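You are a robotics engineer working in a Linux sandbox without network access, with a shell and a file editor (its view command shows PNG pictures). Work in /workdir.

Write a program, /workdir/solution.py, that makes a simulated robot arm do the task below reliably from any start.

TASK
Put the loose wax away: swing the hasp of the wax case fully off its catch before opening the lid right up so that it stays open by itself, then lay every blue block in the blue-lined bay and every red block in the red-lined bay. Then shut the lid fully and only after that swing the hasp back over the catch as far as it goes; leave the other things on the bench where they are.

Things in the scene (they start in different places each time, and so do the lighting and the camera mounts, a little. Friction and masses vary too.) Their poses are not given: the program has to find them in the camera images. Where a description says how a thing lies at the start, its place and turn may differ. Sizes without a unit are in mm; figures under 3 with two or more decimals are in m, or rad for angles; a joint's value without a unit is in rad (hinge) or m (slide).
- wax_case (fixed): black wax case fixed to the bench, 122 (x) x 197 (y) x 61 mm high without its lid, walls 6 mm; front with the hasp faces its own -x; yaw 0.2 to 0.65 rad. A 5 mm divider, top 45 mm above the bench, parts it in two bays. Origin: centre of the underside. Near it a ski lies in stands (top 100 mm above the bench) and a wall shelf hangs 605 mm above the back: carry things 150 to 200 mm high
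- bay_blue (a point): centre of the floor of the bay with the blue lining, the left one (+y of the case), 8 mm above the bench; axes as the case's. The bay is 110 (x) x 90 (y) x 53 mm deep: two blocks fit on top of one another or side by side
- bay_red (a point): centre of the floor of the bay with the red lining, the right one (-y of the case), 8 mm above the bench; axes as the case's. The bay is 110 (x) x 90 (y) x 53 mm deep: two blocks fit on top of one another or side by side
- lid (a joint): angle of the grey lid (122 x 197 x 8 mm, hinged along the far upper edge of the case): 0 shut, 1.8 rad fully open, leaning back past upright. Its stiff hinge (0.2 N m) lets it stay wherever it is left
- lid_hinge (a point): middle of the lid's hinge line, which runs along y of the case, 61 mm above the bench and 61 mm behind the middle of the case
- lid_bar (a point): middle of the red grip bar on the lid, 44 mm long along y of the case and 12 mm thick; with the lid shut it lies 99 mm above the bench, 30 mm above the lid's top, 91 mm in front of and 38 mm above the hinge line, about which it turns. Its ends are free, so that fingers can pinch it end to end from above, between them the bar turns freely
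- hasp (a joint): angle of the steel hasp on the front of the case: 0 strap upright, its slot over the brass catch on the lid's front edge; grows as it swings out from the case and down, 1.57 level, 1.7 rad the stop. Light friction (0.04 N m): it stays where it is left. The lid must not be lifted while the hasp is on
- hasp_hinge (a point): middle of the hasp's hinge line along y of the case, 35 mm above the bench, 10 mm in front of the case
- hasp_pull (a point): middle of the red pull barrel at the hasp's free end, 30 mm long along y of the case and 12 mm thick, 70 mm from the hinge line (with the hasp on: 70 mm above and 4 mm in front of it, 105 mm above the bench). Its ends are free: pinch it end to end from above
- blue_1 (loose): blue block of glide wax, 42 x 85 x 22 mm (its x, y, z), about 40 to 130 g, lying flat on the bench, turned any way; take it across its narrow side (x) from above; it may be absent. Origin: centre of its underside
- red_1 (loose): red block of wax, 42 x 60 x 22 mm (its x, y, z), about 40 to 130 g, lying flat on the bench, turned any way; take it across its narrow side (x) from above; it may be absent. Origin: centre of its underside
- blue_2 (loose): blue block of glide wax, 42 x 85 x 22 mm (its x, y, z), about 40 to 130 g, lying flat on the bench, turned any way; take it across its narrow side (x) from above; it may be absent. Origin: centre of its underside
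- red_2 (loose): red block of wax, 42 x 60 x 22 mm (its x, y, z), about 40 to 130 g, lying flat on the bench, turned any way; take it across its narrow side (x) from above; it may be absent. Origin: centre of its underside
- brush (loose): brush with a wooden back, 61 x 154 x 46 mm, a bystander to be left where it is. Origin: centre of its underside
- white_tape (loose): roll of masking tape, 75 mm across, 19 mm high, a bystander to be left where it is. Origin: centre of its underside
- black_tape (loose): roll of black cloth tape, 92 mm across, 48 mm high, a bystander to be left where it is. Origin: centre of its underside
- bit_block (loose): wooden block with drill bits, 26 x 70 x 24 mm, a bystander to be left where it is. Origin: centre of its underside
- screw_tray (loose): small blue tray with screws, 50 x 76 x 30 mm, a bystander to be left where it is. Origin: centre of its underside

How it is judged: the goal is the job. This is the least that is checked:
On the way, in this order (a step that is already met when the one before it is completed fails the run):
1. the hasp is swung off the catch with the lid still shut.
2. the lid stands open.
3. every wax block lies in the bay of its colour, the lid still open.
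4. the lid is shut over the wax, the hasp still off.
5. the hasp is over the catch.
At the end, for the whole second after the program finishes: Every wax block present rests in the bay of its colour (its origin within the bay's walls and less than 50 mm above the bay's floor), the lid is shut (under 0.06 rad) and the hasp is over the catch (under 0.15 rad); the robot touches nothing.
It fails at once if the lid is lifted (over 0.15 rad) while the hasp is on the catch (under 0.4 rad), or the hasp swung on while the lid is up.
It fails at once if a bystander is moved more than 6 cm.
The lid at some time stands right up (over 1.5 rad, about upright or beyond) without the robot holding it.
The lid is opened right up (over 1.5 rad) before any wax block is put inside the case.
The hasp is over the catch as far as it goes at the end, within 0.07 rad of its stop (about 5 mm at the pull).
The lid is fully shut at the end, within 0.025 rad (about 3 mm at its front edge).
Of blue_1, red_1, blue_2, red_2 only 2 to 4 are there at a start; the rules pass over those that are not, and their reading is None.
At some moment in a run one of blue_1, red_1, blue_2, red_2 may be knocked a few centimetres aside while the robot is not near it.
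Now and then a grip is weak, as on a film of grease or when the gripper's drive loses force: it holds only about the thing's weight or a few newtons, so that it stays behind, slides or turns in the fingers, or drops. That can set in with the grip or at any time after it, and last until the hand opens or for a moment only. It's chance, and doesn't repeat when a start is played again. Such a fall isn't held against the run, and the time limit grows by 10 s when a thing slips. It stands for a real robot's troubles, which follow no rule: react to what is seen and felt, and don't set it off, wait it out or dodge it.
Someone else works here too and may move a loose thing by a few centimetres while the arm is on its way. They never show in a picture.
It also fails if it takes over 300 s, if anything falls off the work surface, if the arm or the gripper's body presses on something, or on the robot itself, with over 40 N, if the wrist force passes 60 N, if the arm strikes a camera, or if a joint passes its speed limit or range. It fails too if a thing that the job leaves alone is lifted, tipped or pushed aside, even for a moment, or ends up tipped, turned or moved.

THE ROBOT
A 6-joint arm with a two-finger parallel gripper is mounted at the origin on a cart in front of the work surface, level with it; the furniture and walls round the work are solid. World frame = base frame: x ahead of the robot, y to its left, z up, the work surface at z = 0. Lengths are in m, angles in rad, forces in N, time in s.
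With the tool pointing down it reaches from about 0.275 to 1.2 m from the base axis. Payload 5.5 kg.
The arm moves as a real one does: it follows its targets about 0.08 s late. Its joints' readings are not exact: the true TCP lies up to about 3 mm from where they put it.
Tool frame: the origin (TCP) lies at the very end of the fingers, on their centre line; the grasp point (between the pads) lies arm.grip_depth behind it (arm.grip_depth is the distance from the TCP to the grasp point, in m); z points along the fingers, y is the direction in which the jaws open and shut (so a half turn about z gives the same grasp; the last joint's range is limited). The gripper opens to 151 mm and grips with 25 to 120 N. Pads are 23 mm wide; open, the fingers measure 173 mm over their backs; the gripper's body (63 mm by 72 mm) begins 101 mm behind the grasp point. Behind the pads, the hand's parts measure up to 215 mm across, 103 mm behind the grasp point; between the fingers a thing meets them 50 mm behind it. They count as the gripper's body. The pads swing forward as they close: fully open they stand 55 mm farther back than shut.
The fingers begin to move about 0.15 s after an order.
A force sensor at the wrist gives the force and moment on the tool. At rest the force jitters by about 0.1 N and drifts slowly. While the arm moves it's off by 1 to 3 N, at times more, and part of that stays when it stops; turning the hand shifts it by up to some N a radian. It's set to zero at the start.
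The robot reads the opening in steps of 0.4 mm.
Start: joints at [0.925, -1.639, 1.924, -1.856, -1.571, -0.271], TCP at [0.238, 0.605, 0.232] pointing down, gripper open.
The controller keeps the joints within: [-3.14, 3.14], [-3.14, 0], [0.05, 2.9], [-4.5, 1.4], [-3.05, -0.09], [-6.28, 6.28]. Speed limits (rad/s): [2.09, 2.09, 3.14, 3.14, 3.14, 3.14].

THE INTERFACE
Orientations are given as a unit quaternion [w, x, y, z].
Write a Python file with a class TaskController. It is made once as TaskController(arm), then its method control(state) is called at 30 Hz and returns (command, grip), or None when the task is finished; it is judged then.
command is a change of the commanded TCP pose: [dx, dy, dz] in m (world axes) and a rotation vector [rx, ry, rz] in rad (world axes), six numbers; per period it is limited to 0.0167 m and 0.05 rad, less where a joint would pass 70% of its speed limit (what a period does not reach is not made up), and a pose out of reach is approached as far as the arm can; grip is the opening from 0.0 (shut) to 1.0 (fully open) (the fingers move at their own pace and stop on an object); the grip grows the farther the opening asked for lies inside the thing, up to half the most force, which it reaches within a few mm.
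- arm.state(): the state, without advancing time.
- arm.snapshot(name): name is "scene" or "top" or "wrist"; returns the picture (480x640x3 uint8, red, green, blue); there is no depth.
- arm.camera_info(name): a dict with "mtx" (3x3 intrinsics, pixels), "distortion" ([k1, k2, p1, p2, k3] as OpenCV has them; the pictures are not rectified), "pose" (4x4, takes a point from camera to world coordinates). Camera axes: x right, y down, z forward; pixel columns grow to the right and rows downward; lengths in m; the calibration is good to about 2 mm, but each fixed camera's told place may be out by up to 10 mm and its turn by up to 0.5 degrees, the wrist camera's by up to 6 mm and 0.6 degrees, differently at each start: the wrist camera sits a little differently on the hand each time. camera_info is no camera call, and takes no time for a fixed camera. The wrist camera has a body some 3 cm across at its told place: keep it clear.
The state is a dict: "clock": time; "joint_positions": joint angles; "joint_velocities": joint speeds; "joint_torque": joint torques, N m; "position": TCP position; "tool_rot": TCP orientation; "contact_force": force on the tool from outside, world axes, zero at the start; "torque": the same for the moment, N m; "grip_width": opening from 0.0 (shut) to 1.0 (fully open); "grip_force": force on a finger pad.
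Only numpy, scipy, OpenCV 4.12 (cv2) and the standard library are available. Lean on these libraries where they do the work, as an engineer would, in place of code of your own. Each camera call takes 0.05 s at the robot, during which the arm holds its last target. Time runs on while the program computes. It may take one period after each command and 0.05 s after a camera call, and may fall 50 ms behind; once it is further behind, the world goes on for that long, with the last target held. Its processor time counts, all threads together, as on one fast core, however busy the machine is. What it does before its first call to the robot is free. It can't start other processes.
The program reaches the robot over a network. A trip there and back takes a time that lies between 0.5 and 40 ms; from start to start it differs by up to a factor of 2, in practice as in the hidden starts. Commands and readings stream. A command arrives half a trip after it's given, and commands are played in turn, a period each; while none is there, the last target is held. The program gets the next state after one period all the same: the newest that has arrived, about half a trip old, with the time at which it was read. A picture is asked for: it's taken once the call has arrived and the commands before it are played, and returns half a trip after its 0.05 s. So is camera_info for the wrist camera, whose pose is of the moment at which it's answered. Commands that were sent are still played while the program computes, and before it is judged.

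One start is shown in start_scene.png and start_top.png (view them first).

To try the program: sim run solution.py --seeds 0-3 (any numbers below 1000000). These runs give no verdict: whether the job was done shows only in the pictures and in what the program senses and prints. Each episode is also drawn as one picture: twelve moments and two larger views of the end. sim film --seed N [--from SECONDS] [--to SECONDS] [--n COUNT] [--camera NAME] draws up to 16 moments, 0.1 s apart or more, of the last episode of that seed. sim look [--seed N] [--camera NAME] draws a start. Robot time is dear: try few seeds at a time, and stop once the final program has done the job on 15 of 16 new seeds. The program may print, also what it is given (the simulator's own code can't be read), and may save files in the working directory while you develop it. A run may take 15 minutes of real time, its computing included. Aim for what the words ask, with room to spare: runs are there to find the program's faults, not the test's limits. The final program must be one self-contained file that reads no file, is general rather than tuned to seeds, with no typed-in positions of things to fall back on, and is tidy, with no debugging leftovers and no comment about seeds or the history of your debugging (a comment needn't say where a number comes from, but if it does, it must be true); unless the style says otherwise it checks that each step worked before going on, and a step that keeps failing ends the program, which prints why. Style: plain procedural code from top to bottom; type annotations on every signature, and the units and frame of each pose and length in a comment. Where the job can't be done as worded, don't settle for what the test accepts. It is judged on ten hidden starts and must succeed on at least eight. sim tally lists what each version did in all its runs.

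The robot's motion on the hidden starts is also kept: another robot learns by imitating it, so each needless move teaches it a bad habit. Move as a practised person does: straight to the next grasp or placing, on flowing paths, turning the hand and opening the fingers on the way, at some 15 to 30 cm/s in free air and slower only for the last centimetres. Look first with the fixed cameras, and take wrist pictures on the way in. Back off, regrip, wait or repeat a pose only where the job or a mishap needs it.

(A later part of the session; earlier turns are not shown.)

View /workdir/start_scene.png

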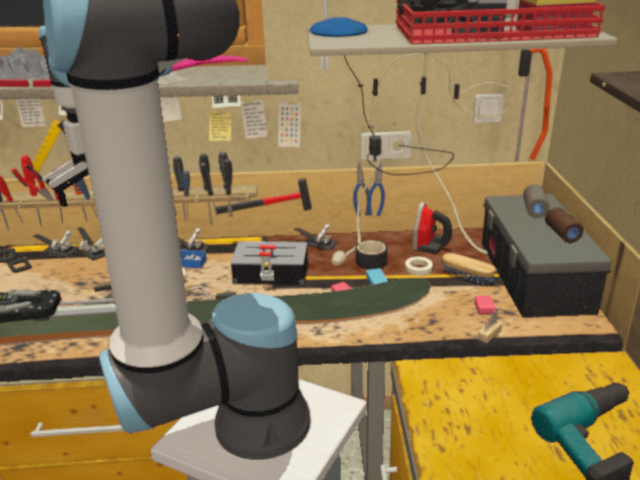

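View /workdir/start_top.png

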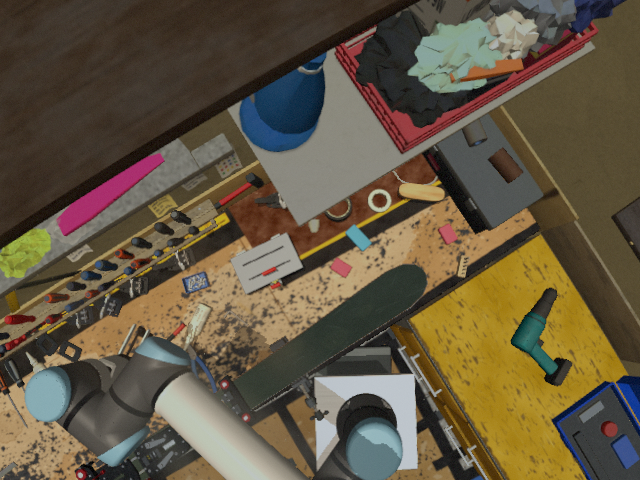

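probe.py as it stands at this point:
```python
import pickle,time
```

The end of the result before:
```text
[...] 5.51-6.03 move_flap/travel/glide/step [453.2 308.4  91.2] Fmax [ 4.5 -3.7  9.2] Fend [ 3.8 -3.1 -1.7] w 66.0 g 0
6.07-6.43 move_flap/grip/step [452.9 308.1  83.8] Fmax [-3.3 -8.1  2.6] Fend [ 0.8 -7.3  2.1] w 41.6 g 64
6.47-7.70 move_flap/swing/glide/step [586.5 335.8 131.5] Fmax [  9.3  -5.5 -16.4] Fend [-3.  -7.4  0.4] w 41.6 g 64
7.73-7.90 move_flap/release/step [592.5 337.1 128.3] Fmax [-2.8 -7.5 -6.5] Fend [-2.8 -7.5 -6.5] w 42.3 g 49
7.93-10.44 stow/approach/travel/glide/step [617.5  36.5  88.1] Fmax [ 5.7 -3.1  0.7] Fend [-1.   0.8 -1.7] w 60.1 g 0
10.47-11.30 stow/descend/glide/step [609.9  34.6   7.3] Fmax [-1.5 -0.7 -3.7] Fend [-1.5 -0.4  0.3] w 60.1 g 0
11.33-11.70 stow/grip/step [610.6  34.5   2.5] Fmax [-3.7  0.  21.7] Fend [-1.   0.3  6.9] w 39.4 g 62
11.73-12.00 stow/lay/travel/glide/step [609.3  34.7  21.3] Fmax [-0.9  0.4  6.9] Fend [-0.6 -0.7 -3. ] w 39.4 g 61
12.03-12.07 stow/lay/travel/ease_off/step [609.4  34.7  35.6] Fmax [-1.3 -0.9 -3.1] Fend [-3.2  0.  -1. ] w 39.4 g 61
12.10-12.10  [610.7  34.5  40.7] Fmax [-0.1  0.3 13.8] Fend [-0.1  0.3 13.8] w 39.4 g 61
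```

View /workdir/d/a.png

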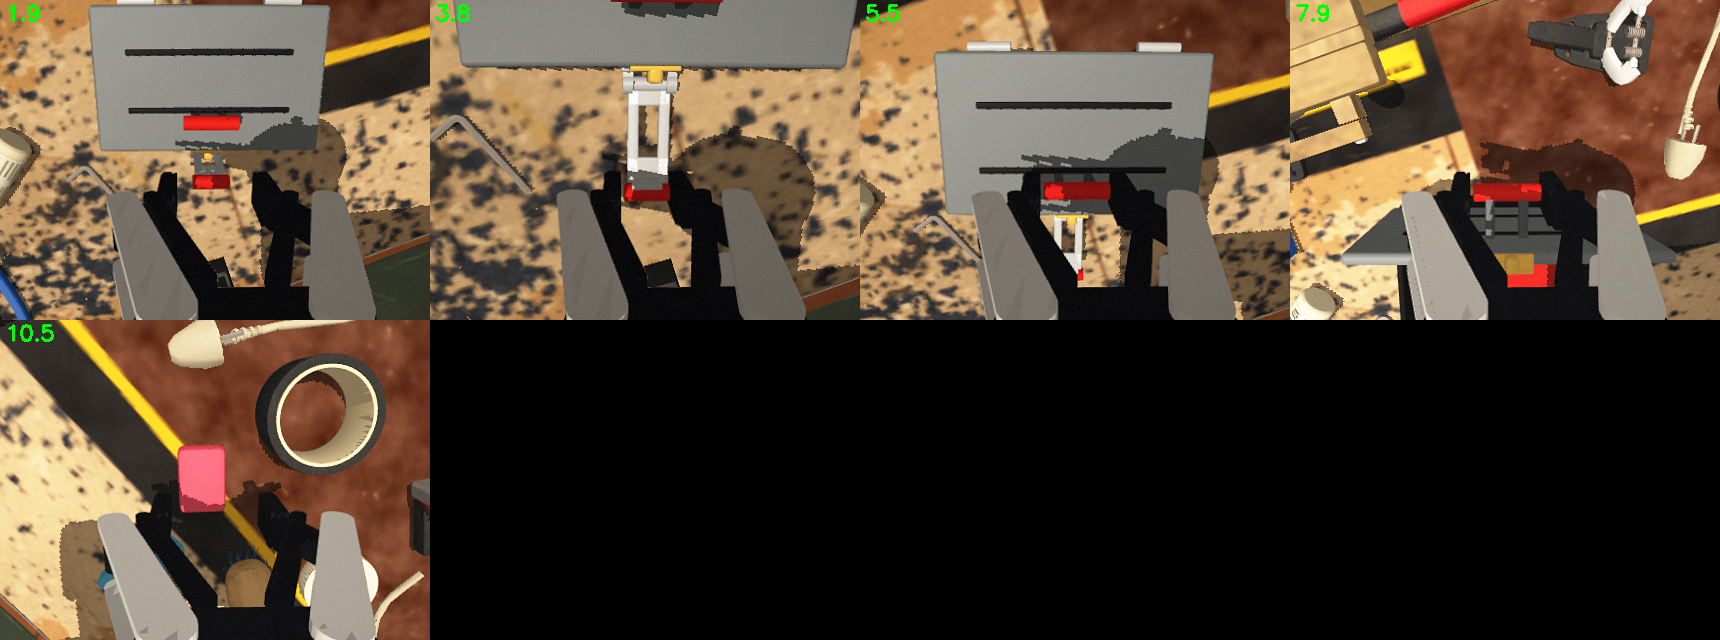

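```bash
cd /workdir; a=$(sim film --seed 0 --from 14.0 --to 14.9 --n 4 --camera scene | grep -o '/workdir.*png'); b=$(sim film --seed 0 --from 14.0 --to 14.9 --n 4 --camera top| grep -o '/workdir.*png'); cp $a d/a.png; cp $b d/b.png
```

View /workdir/pics/film_4_0.png

View /workdir/d/a.png

View /workdir/d/b.png

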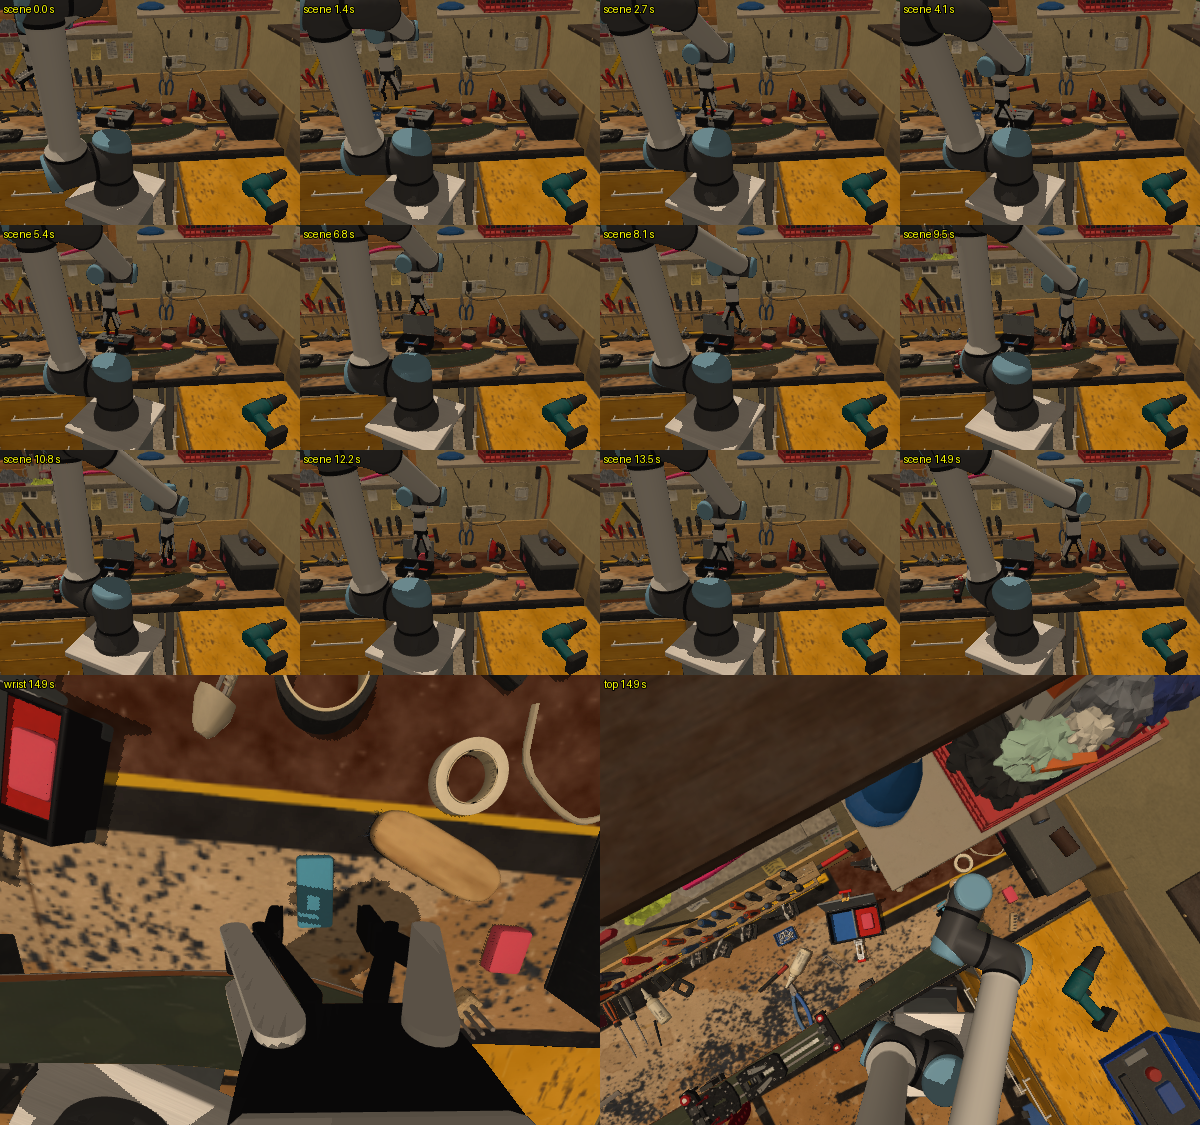

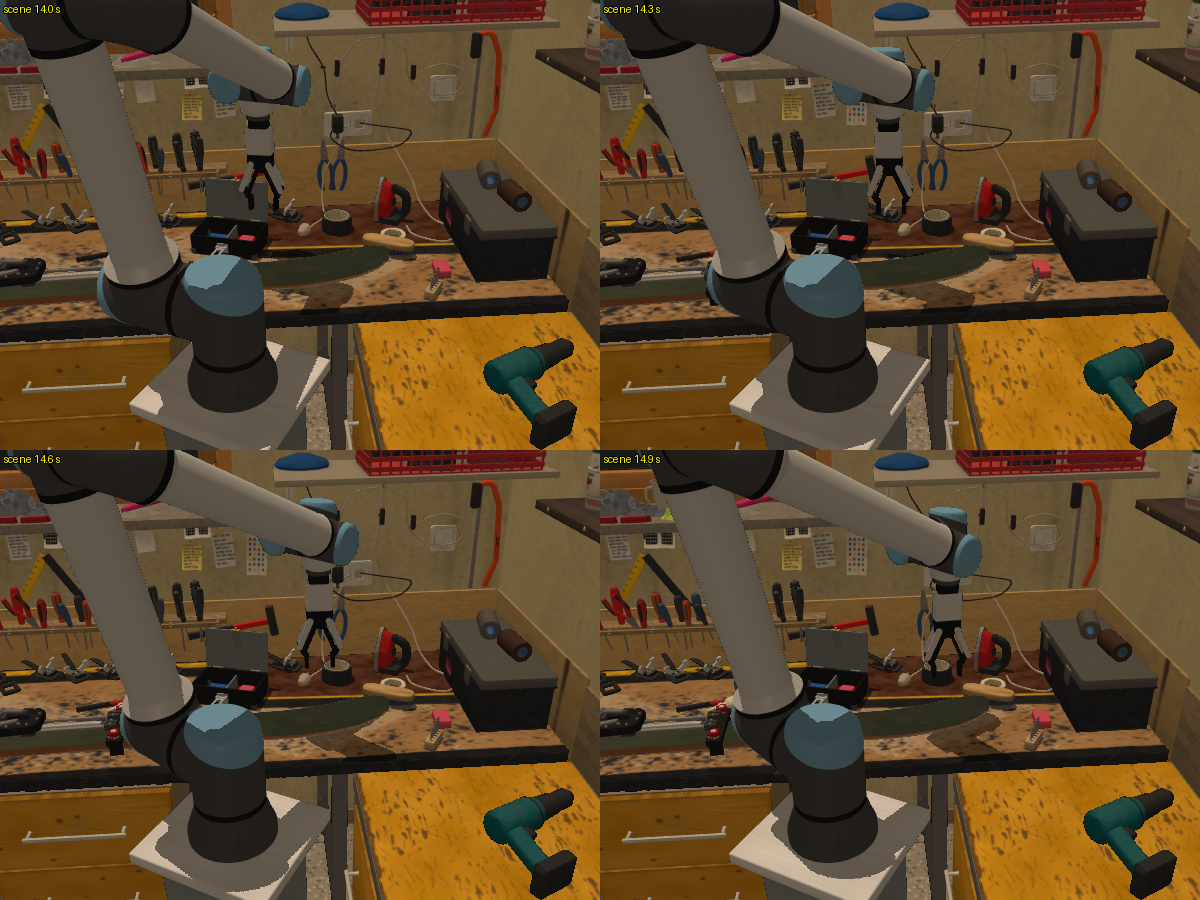

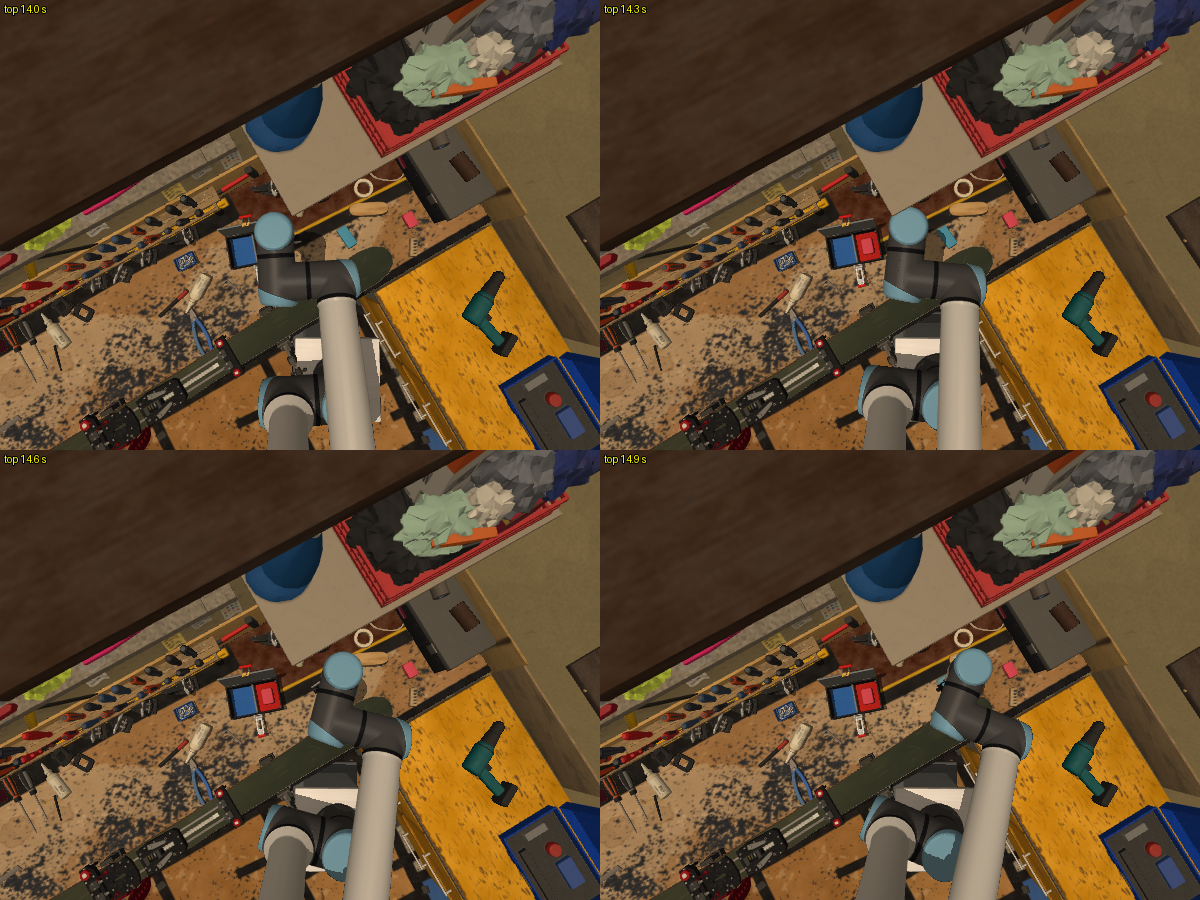

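```bash
cd /workdir; python3 - <<'E'
import cv2,numpy as np,pickle,glob
r=[cv2.resize(cv2.convertScaleAbs(cv2.imread(f'looks/top_{s}.png')[320:460,240:380],alpha=1.7),None,fx=4,fy=4,interpolation=cv2.INTER_CUBIC) for s in (0,3,5,8,9,16)]
cv2.imwrite('d/a.png',np.vstack([np.hstack(r[:3]),np.hstack(r[3:])]))
L=pickle.load(open(glob.glob('d/log*')[0],'rb'))
r=[cv2.convertScaleAbs(cv2.cvtColor(v[2],cv2.COLOR_HSV2BGR),alpha=1.4) for v in L['views']][1:]
cv2.imwrite('d/b.png',np.vstack([np.hstack(r[:3]),np.hstack(r[4:7])]))
E
sim look --seed 0 --camera side
```

View /workdir/d/a.png

View /workdir/d/b.png

```text
refused: cameras: scene, top, wrist
```

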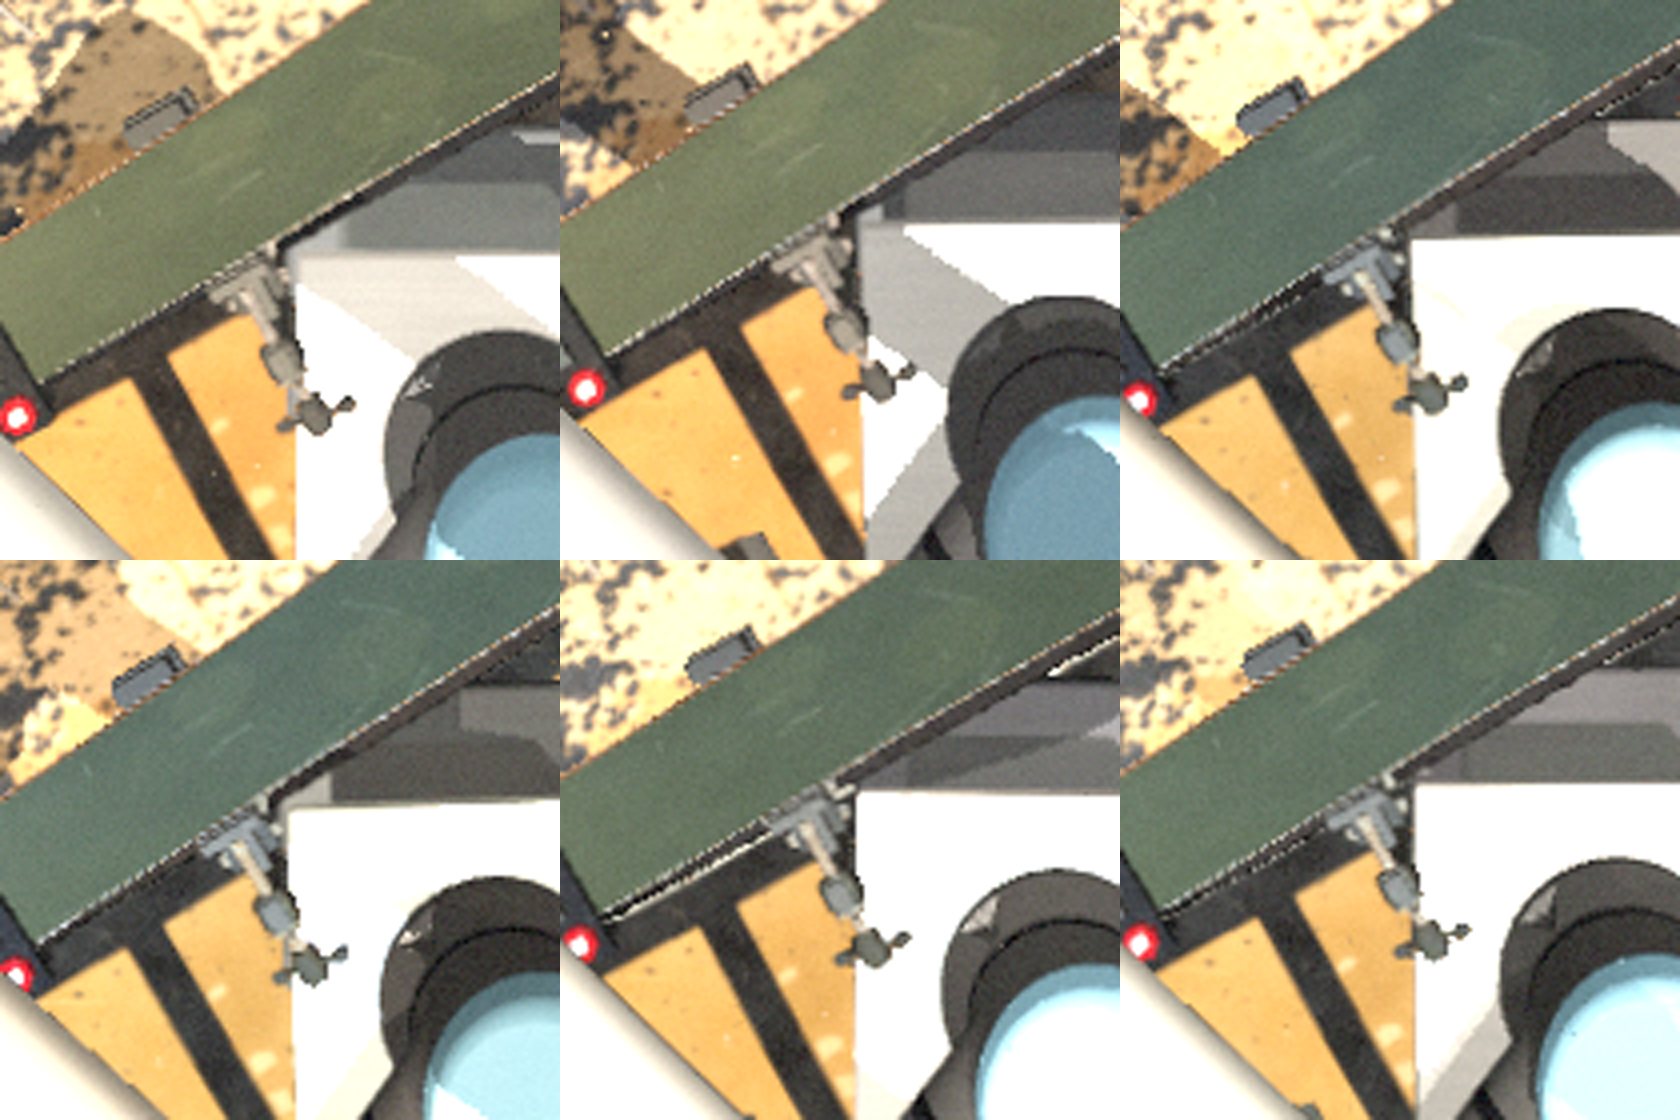

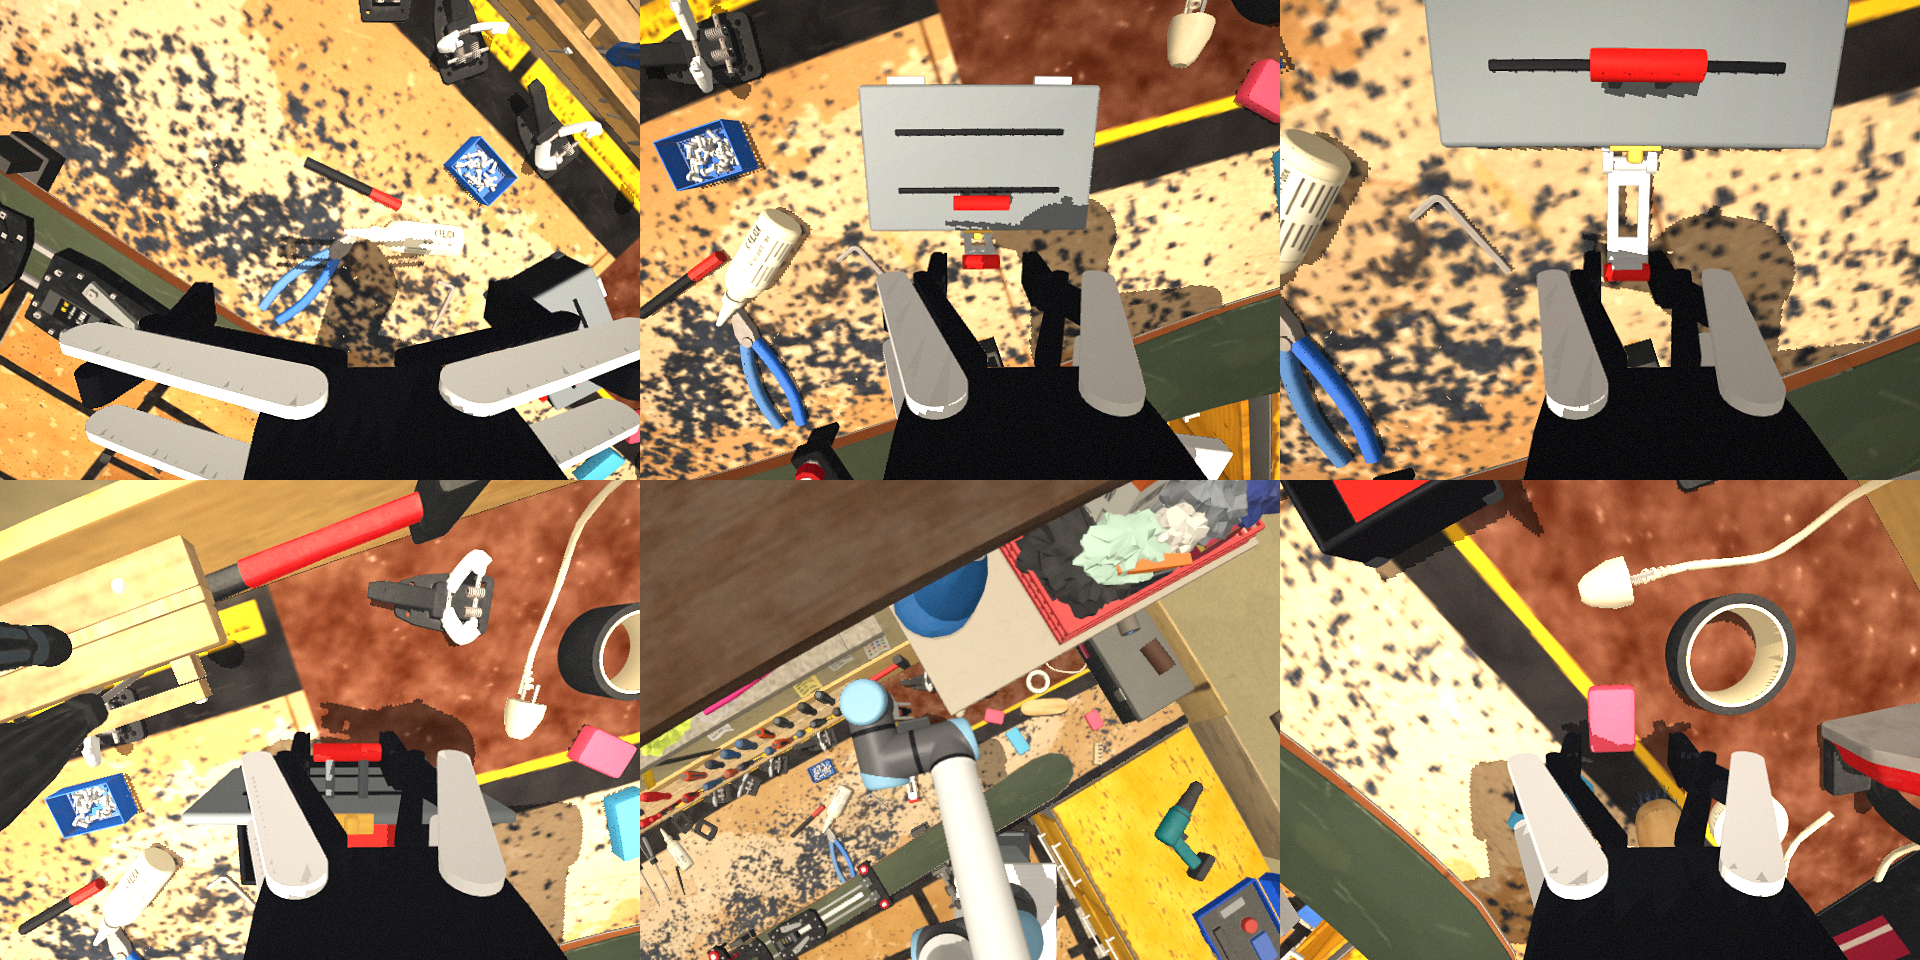

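```bash
cd /workdir; cat solution.py > probe.py; cat >> probe.py <<'E'

np.set_printoptions(precision=3,suppress=True,linewidth=200)
def P(r,q1,z=0.128):
    b=q1+np.arcsin(.17415/r); return np.array([r*np.cos(b),r*np.sin(b),z,0.5+np.pi/2*0.6,0])
def put_wax_away(robot):
    robot.opening=0.01
    yield from travel(robot,[P(.58,.2,.14),P(.62,-.15)])
    for r,end in ((.62,-.8),(.68,-.66),(.58,-.8),(.54,-.8),(.48,-.8)):
        yield from travel(robot,[P(r,-.12)])
        q=-.12;T=[];v=0
        while q>end:
            v=min(v+.01,.07);q-=v/30
            yield from step(robot,P(r,q))
            s=robot.state;T.append(s['joint_torque'][:2])
            if len(T)%30==0:print('  ',s['joint_positions'][:2],T[-1])
            if len(T)>35 and abs(np.mean(T[-2:],0)[0]-np.median(T[-20:-5],0)[0])>1.0:
                print('contact',r,s['joint_positions'][:2],np.array(T[-10:]).T);break
        else:print('free',r)
        yield from travel(robot,[P(r,a) for a in np.linspace(q,-.12,8)[1:]])
E
sim run probe.py --seeds 0
```

```text
seed 0: ran (28.85 s)
  peaks (forces smoothed over 0.04 s; joint_speed as a share of its limit): {'wrist_N': 2.66, 'joint_speed': 0.28}
  printed:
       [-0.177 -1.62 ] [  0.435 -39.372]
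       [-0.247 -1.62 ] [  0.32  -39.407]
       [-0.317 -1.62 ] [  0.411 -39.307]
    contact 0.62 [-0.378 -1.62 ] [[  0.214   0.079  -0.011  -0.128  -0.021  -0.197  -0.251  -0.431  -0.633  -0.886]
     [-39.412 -39.499 -39.428 -39.48  -39.542 -39.543 -39.63  -39.667 -39.797 -39.787]]
       [-0.178 -1.519] [  0.39  -49.387]
       [-0.248 -1.519] [  0.442 -49.466]
       [-0.318 -1.519] [  0.479 -49.497]
    contact 0.68 [-0.383 -1.519] [[  0.213   0.309   0.374   0.405  -0.074  -0.235  -0.288  -0.396  -0.54   -0.745]
     [-49.521 -49.463 -49.45  -49.449 -49.642 -49.636 -49.653 -49.716 -49.693 -49.848]]
       [-0.177 -1.692] [  0.388 -32.423]
       [-0.247 -1.692] [  0.42  -32.445]
       [-0.317 -1.692] [  0.427 -32.408]
    contact 0.58 [-0.364 -1.692] [[  0.324   0.438   0.287   0.331   0.208   0.022  -0.028  -0.293  -0.506  -0.772]
     [-32.505 -32.419 -32.337 -32.515 -32.531 -32.503 -32.581 -32.692 -32.733 -32.87 ]]
       [-0.177 -1.768] [  0.435 -25.316]
       [-0.247 -1.768] [  0.43  -25.326]
       [-0.317 -1.768] [  0.253 -25.321]
    contact 0.54 [-0.369 -1.768] [[ -0.144  -0.03    0.182   0.255  -0.434  -0.55   -0.47   -0.573  -0.733  -0.856]
     [-25.515 -25.51  -25.426 -25.334 -25.6   -25.59  -25.723 -25.576 -25.619 -25.661]]
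       [-0.177 -1.891] [  0.407 -14.169]
       [-0.247 -1.891] [  0.4   -14.157]
       [-0.317 -1.891] [  0.426 -14.177]
    contact 0.48 [-0.364 -1.891] [[  0.241   0.255   0.144   0.117  -0.134  -0.166  -0.256  -0.474  -0.608  -0.769]
     [-14.271 -14.246 -14.397 -14.299 -14.399 -14.456 -14.543 -14.5   -14.638 -14.644]]
seed 0 drawn, picture: /workdir/pics/film_5_0.png
1 run
```

```bash
cd /workdir; cat solution.py > probe.py; cat >> probe.py <<'E'

np.set_printoptions(precision=2,suppress=True,linewidth=200)
def P(r,q1,z=0.128):
    b=q1+np.arcsin(.17415/r); return np.array([r*np.cos(b),r*np.sin(b),z,0.5+np.pi/2*0.6,0])
def sweep(robot,r,a,b,v):
    T=[];q=a
    for q in np.linspace(a,b,int(abs(b-a)/v*30)):
        yield from step(robot,P(r,q))
        s=robot.state;T.append(np.r_[s['joint_positions'][:2],s['joint_torque'][:2]])
        if len(T)>15 and abs(T[-1][2])>3.0:print('guard');break
    T=np.array(T);print('sweep',r,v,'q2 %.2f'%T[-1,1])
    k=np.round(T[:,0]/.015)
    print(' '.join('%.3f:%.2f/%.2f'%(j*.015,T[k==j,2].mean(),T[k==j,3].mean()-T[3,3]) for j in np.unique(k)[::-1]))
    return q
def put_wax_away(robot):
    robot.opening=0.01
    yield from travel(robot,[P(.58,.2,.14),P(.62,-.31)])
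    q=yield from sweep(robot,.62,-.31,-.78,.035)
    yield from sweep(robot,.62,q,-.31,.07)
E
sim run probe.py --seeds 0
```

```text
seed 0: stopped at 5.64 s: the arm or the gripper's body pressed on something with over 40 N (arm upper on vice_far_c1) (5.64 s)
  peaks (forces smoothed over 0.04 s; joint_speed as a share of its limit): {'wrist_N': 2.24, 'joint_speed': 0.24}
seed 0 drawn, picture: /workdir/pics/film_6_0.png
1 run
```

```bash
cd /workdir; cat solution.py > probe.py; cat >> probe.py <<'E'

import pickle
np.set_printoptions(precision=3,suppress=True,linewidth=200)
def P(r,q1,z=0.128):
    b=q1+np.arcsin(.17415/r); return np.array([r*np.cos(b),r*np.sin(b),z,0.4,0])
def put_wax_away(robot):
    robot.opening=0.0;V=[];O=[]
    for p in ([.33,.36,.2,.8,-.5],[.30,.25,.2,.6,-.45],[.36,.13,.16,.2,-.3]):
        yield from travel(robot,[np.array(p)])
        for _ in range(6):yield from step(robot,robot.pose)
        v=look(robot,'wrist');V.append((v.hsv,v.mtx,v.distortion,v.frame));print(robot.state['joint_positions'])
    for r,z in ((.34,.25),(.38,.2),(.43,.17),(.56,.128),(.62,.128),(.66,.128),(.72,.128),(.77,.12)):
        yield from travel(robot,[P(r,-.27,z)])
        q=-.27;T=[]
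        while q>-.55:
            q-=.05/30
            yield from step(robot,P(r,q,z))
            s=robot.state;T.append(np.r_[s['joint_positions'][:2],s['joint_torque'][:2]])
            if len(T)>18 and np.mean(T[-3:],0)[2]<-.6:break
        n=len(T);print(r,T[-1])
        for a in np.linspace(q,q+.05,30):
            yield from step(robot,P(r,a,z))
            s=robot.state;T.append(np.r_[s['joint_positions'][:2],s['joint_torque'][:2]])
        O.append((r,n,np.array(T)));pickle.dump((V,O),open('/workdir/d/vice.pkl','wb'))
        yield from travel(robot,[P(r,-.27,z)])
E
sim run probe.py --seeds 3; python3 - <<'E'
import pickle,numpy as np,cv2
V,O=pickle.load(open('/workdir/d/vice.pkl','rb'))
cv2.imwrite('/workdir/d/a.png',np.hstack([cv2.convertScaleAbs(cv2.cvtColor(v[0],cv2.COLOR_HSV2BGR),alpha=1.5) for v in V]))
for r,n,T in O:
    print(r,'q2 %.2f'%T[n,1],' '.join('%.3f:%.2f/%.2f'%tuple(T[k:k+3,[0,2,3]].mean(0)-(0,0,T[18:28,3].mean())) for k in range(max(15,n-36),len(T)-2,3)))
E
```

View /workdir/d/a.png

```text
seed 3: ran (37.67 s)
  peaks (forces smoothed over 0.04 s; joint_speed as a share of its limit): {'wrist_N': 2.58, 'joint_speed': 0.43}; upsets: ['blue_1 was moved 25 mm at 9.6 s']
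  printed:
    [ 0.562 -1.551  1.885 -1.416 -1.684 -0.21 ]
    [ 0.352 -1.763  2.068 -1.439 -1.678 -0.224]
    [-0.044 -1.878  2.215 -1.616 -1.642 -0.233]
    0.34 [-0.372 -2.279 -0.757 14.841]
    0.38 [-0.369 -2.172 -0.666  6.893]
    0.43 [-0.379 -2.036 -0.697 -3.546]
    0.56 [ -0.358  -1.729  -0.779 -29.236]
    0.62 [ -0.379  -1.62   -0.766 -39.784]
    0.66 [ -0.389  -1.552  -0.924 -46.511]
    0.72 [ -0.408  -1.454  -1.389 -56.645]
    0.77 [ -0.366  -1.369  -0.809 -64.55 ]
seed 3 drawn, picture: /workdir/pics/film_7_3.png
1 run
0.34 q2 -2.28 -0.316:0.25/-0.02 -0.321:0.22/-0.02 -0.326:0.24/-0.01 -0.331:0.37/-0.00 -0.336:0.30/-0.01 -0.341:0.19/-0.12 -0.346:-0.05/-0.13 -0.351:-0.38/-0.23 -0.356:-0.55/-0.31 -0.361:-0.23/-0.10 -0.366:0.16/-0.01 -0.371:-0.73/-0.27 -0.375:4.41/-0.54 -0.373:1.90/0.03 -0.368:-0.17/0.20 -0.363:-0.22/0.12 -0.358:-0.26/0.09 -0.352:-0.29/0.06 -0.347:-0.32/0.04 -0.342:-0.33/0.02 -0.337:-0.28/-0.03 -0.332:-0.30/-0.03
0.38 q2 -2.17 -0.312:0.28/0.05 -0.317:0.29/-0.00 -0.322:0.29/-0.02 -0.327:0.32/-0.04 -0.332:0.28/-0.07 -0.337:0.25/0.00 -0.342:0.21/-0.11 -0.347:0.12/-0.09 -0.352:-0.08/-0.16 -0.357:-0.26/-0.24 -0.362:-0.46/-0.31 -0.367:-0.62/-0.38 -0.372:4.24/-0.72 -0.370:1.67/-0.08 -0.365:-0.15/0.13 -0.360:-0.25/0.12 -0.354:-0.29/0.10 -0.349:-0.34/0.02 -0.344:-0.29/0.00 -0.339:-0.29/-0.06 -0.334:-0.33/-0.04 -0.329:-0.30/-0.05
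0.43 q2 -2.04 -0.323:0.31/-0.01 -0.328:0.27/-0.07 -0.333:0.32/-0.03 -0.338:0.32/-0.01 -0.343:0.31/-0.01 -0.348:0.25/-0.03 -0.353:0.22/-0.05 -0.358:0.23/-0.04 -0.363:-0.04/-0.10 -0.368:-0.18/-0.12 -0.372:-0.34/-0.21 -0.377:-0.62/-0.33 -0.382:4.23/-0.81 -0.380:1.66/-0.16 -0.375:-0.15/0.13 -0.370:-0.22/0.09 -0.364:-0.25/0.07 -0.359:-0.28/-0.02 -0.354:-0.27/0.02 -0.349:-0.29/0.04 -0.344:-0.29/-0.01 -0.339:-0.26/-0.03
0.56 q2 -1.73 -0.301:0.30/0.02 -0.306:0.27/0.02 -0.311:0.30/-0.03 -0.316:0.26/0.01 -0.321:0.26/0.05 -0.326:0.19/0.03 -0.331:0.29/0.02 -0.336:0.27/0.04 -0.341:0.26/0.07 -0.346:0.12/-0.02 -0.351:-0.16/-0.17 -0.356:-0.63/-0.31 -0.360:4.27/-0.96 -0.358:1.70/-0.22 -0.353:-0.30/0.12 -0.348:-0.31/0.08 -0.343:-0.32/0.01 -0.338:-0.37/0.03 -0.333:-0.31/0.04 -0.327:-0.28/-0.02 -0.322:-0.32/0.06 -0.317:-0.29/0.02
0.62 q2 -1.62 -0.323:0.35/-0.02 -0.328:0.28/-0.06 -0.333:0.34/0.01 -0.338:0.28/0.02 -0.343:0.26/-0.06 -0.348:0.23/0.01 -0.353:0.16/-0.04 -0.358:0.09/-0.08 -0.363:-0.05/-0.11 -0.368:-0.23/-0.20 -0.373:-0.42/-0.24 -0.378:-0.65/-0.36 -0.382:4.81/-0.93 -0.380:1.98/-0.13 -0.375:-0.18/0.14 -0.370:-0.28/0.17 -0.365:-0.31/0.07 -0.359:-0.32/0.07 -0.354:-0.29/-0.01 -0.349:-0.33/-0.01 -0.344:-0.27/-0.04 -0.339:-0.33/0.00
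0.66 q2 -1.55 -0.333:0.26/-0.03 -0.338:0.23/0.01 -0.343:0.29/-0.03 -0.348:0.29/-0.05 -0.353:0.25/-0.03 -0.358:0.19/-0.04 -0.363:0.04/-0.14 -0.368:-0.18/-0.14 -0.373:-0.27/-0.19 -0.378:-0.11/-0.16 -0.383:0.21/0.01 -0.388:-0.78/-0.38 -0.392:5.16/-0.81 -0.390:2.20/-0.13 -0.385:-0.15/0.14 -0.380:-0.23/0.14 -0.375:-0.18/0.13 -0.369:-0.28/0.05 -0.364:-0.27/0.03 -0.359:-0.31/-0.05 -0.354:-0.29/0.04 -0.349:-0.26/-0.07
0.72 q2 -1.45 -0.351:0.20/-0.06 -0.356:0.14/-0.03 -0.361:0.08/-0.12 -0.366:-0.02/-0.10 -0.371:-0.15/-0.14 -0.376:-0.27/-0.19 -0.381:-0.35/-0.19 -0.386:-0.51/-0.28 -0.391:-0.44/-0.24 -0.396:-0.13/-0.13 -0.401:0.14/-0.04 -0.406:-0.71/-0.40 -0.410:5.44/-0.95 -0.408:2.37/-0.18 -0.403:0.03/0.22 -0.398:0.06/0.32 -0.393:-0.04/0.25 -0.388:-0.11/0.17 -0.383:-0.14/0.20 -0.377:-0.17/0.15 -0.372:-0.17/0.14 -0.367:-0.24/0.02
0.77 q2 -1.37 -0.309:0.30/0.00 -0.314:0.35/0.02 -0.319:0.29/0.03 -0.324:0.29/0.06 -0.329:0.27/0.04 -0.334:0.31/-0.04 -0.339:0.20/-0.04 -0.344:0.10/-0.00 -0.349:-0.06/-0.11 -0.354:-0.06/-0.09 -0.359:0.15/-0.05 -0.364:-0.76/-0.30 -0.369:6.10/-0.79 -0.367:2.46/-0.10 -0.362:-0.28/0.12 -0.356:-0.34/0.07 -0.351:-0.30/0.05 -0.346:-0.27/0.05 -0.341:-0.35/0.03 -0.336:-0.26/0.03 -0.331:-0.32/-0.01 -0.325:-0.34/0.06
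```

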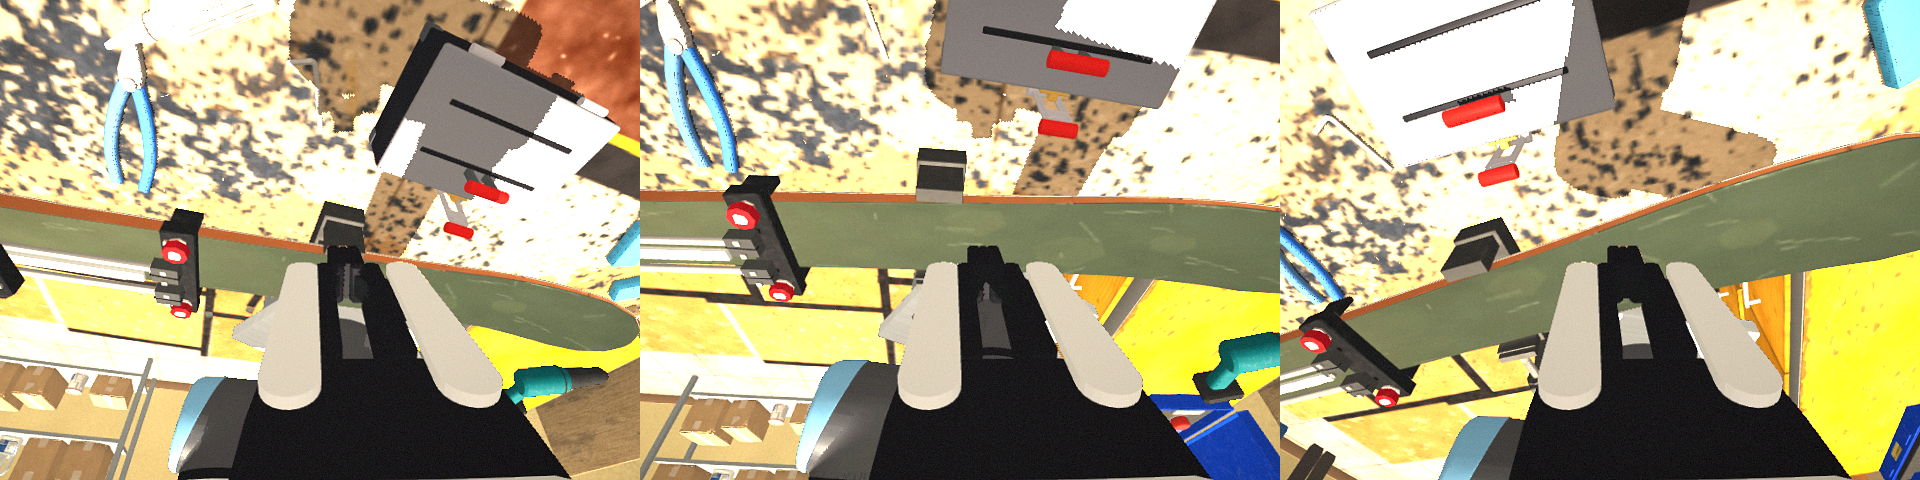

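```bash
cd /workdir; cat solution.py > probe.py; cat >> probe.py <<'E'

import pickle
np.set_printoptions(precision=4,suppress=True,linewidth=200)
def put_wax_away(robot):
    yield from travel(robot,[np.array([.47,.1,.15,-1.0,0])])
    robot.cameras['scene']=robot.arm.camera_info('scene');V=[]
    for w,lean in ((.042,0),(.042,.4),(.042,.8),(.085,.8)):
        robot.opening=w
        yield from travel(robot,[np.array([.47,.1,.03,-1.0,lean])])
        yield from travel(robot,[np.array([.47,.1,.011,-1.0,lean])])
        for _ in range(8):yield from step(robot,robot.pose)
        f=robot.state['contact_force'][2]
        while robot.state['contact_force'][2]-f<3 and robot.pose[2]>-.02:yield from step(robot,robot.pose-(0,0,.0003,0,0))
        print(w,lean,robot.state['position'],robot.state['joint_positions'])
        yield from travel(robot,[at_height(robot.pose,.03)])
E
sim run probe.py --seeds 3
```

```text
seed 3: stopped at 8.85 s: the arm or the gripper's body pressed on something with over 40 N (gripper body on lid_c0) (8.85 s)
  peaks (forces smoothed over 0.04 s; joint_speed as a share of its limit): {'wrist_N': 41.75, 'joint_speed': 0.46}
  printed:
    0.042 0 [ 0.47    0.1    -0.0027] [-0.1609 -1.716   2.4691 -2.3239 -1.5708  0.8391]
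    0.042 0.4 [0.4701 0.1    0.0012] [ 0.1421 -1.6771  2.5621 -2.6299 -1.9329  1.1102]
seed 3 drawn, picture: /workdir/pics/film_8_3.png
1 run
```

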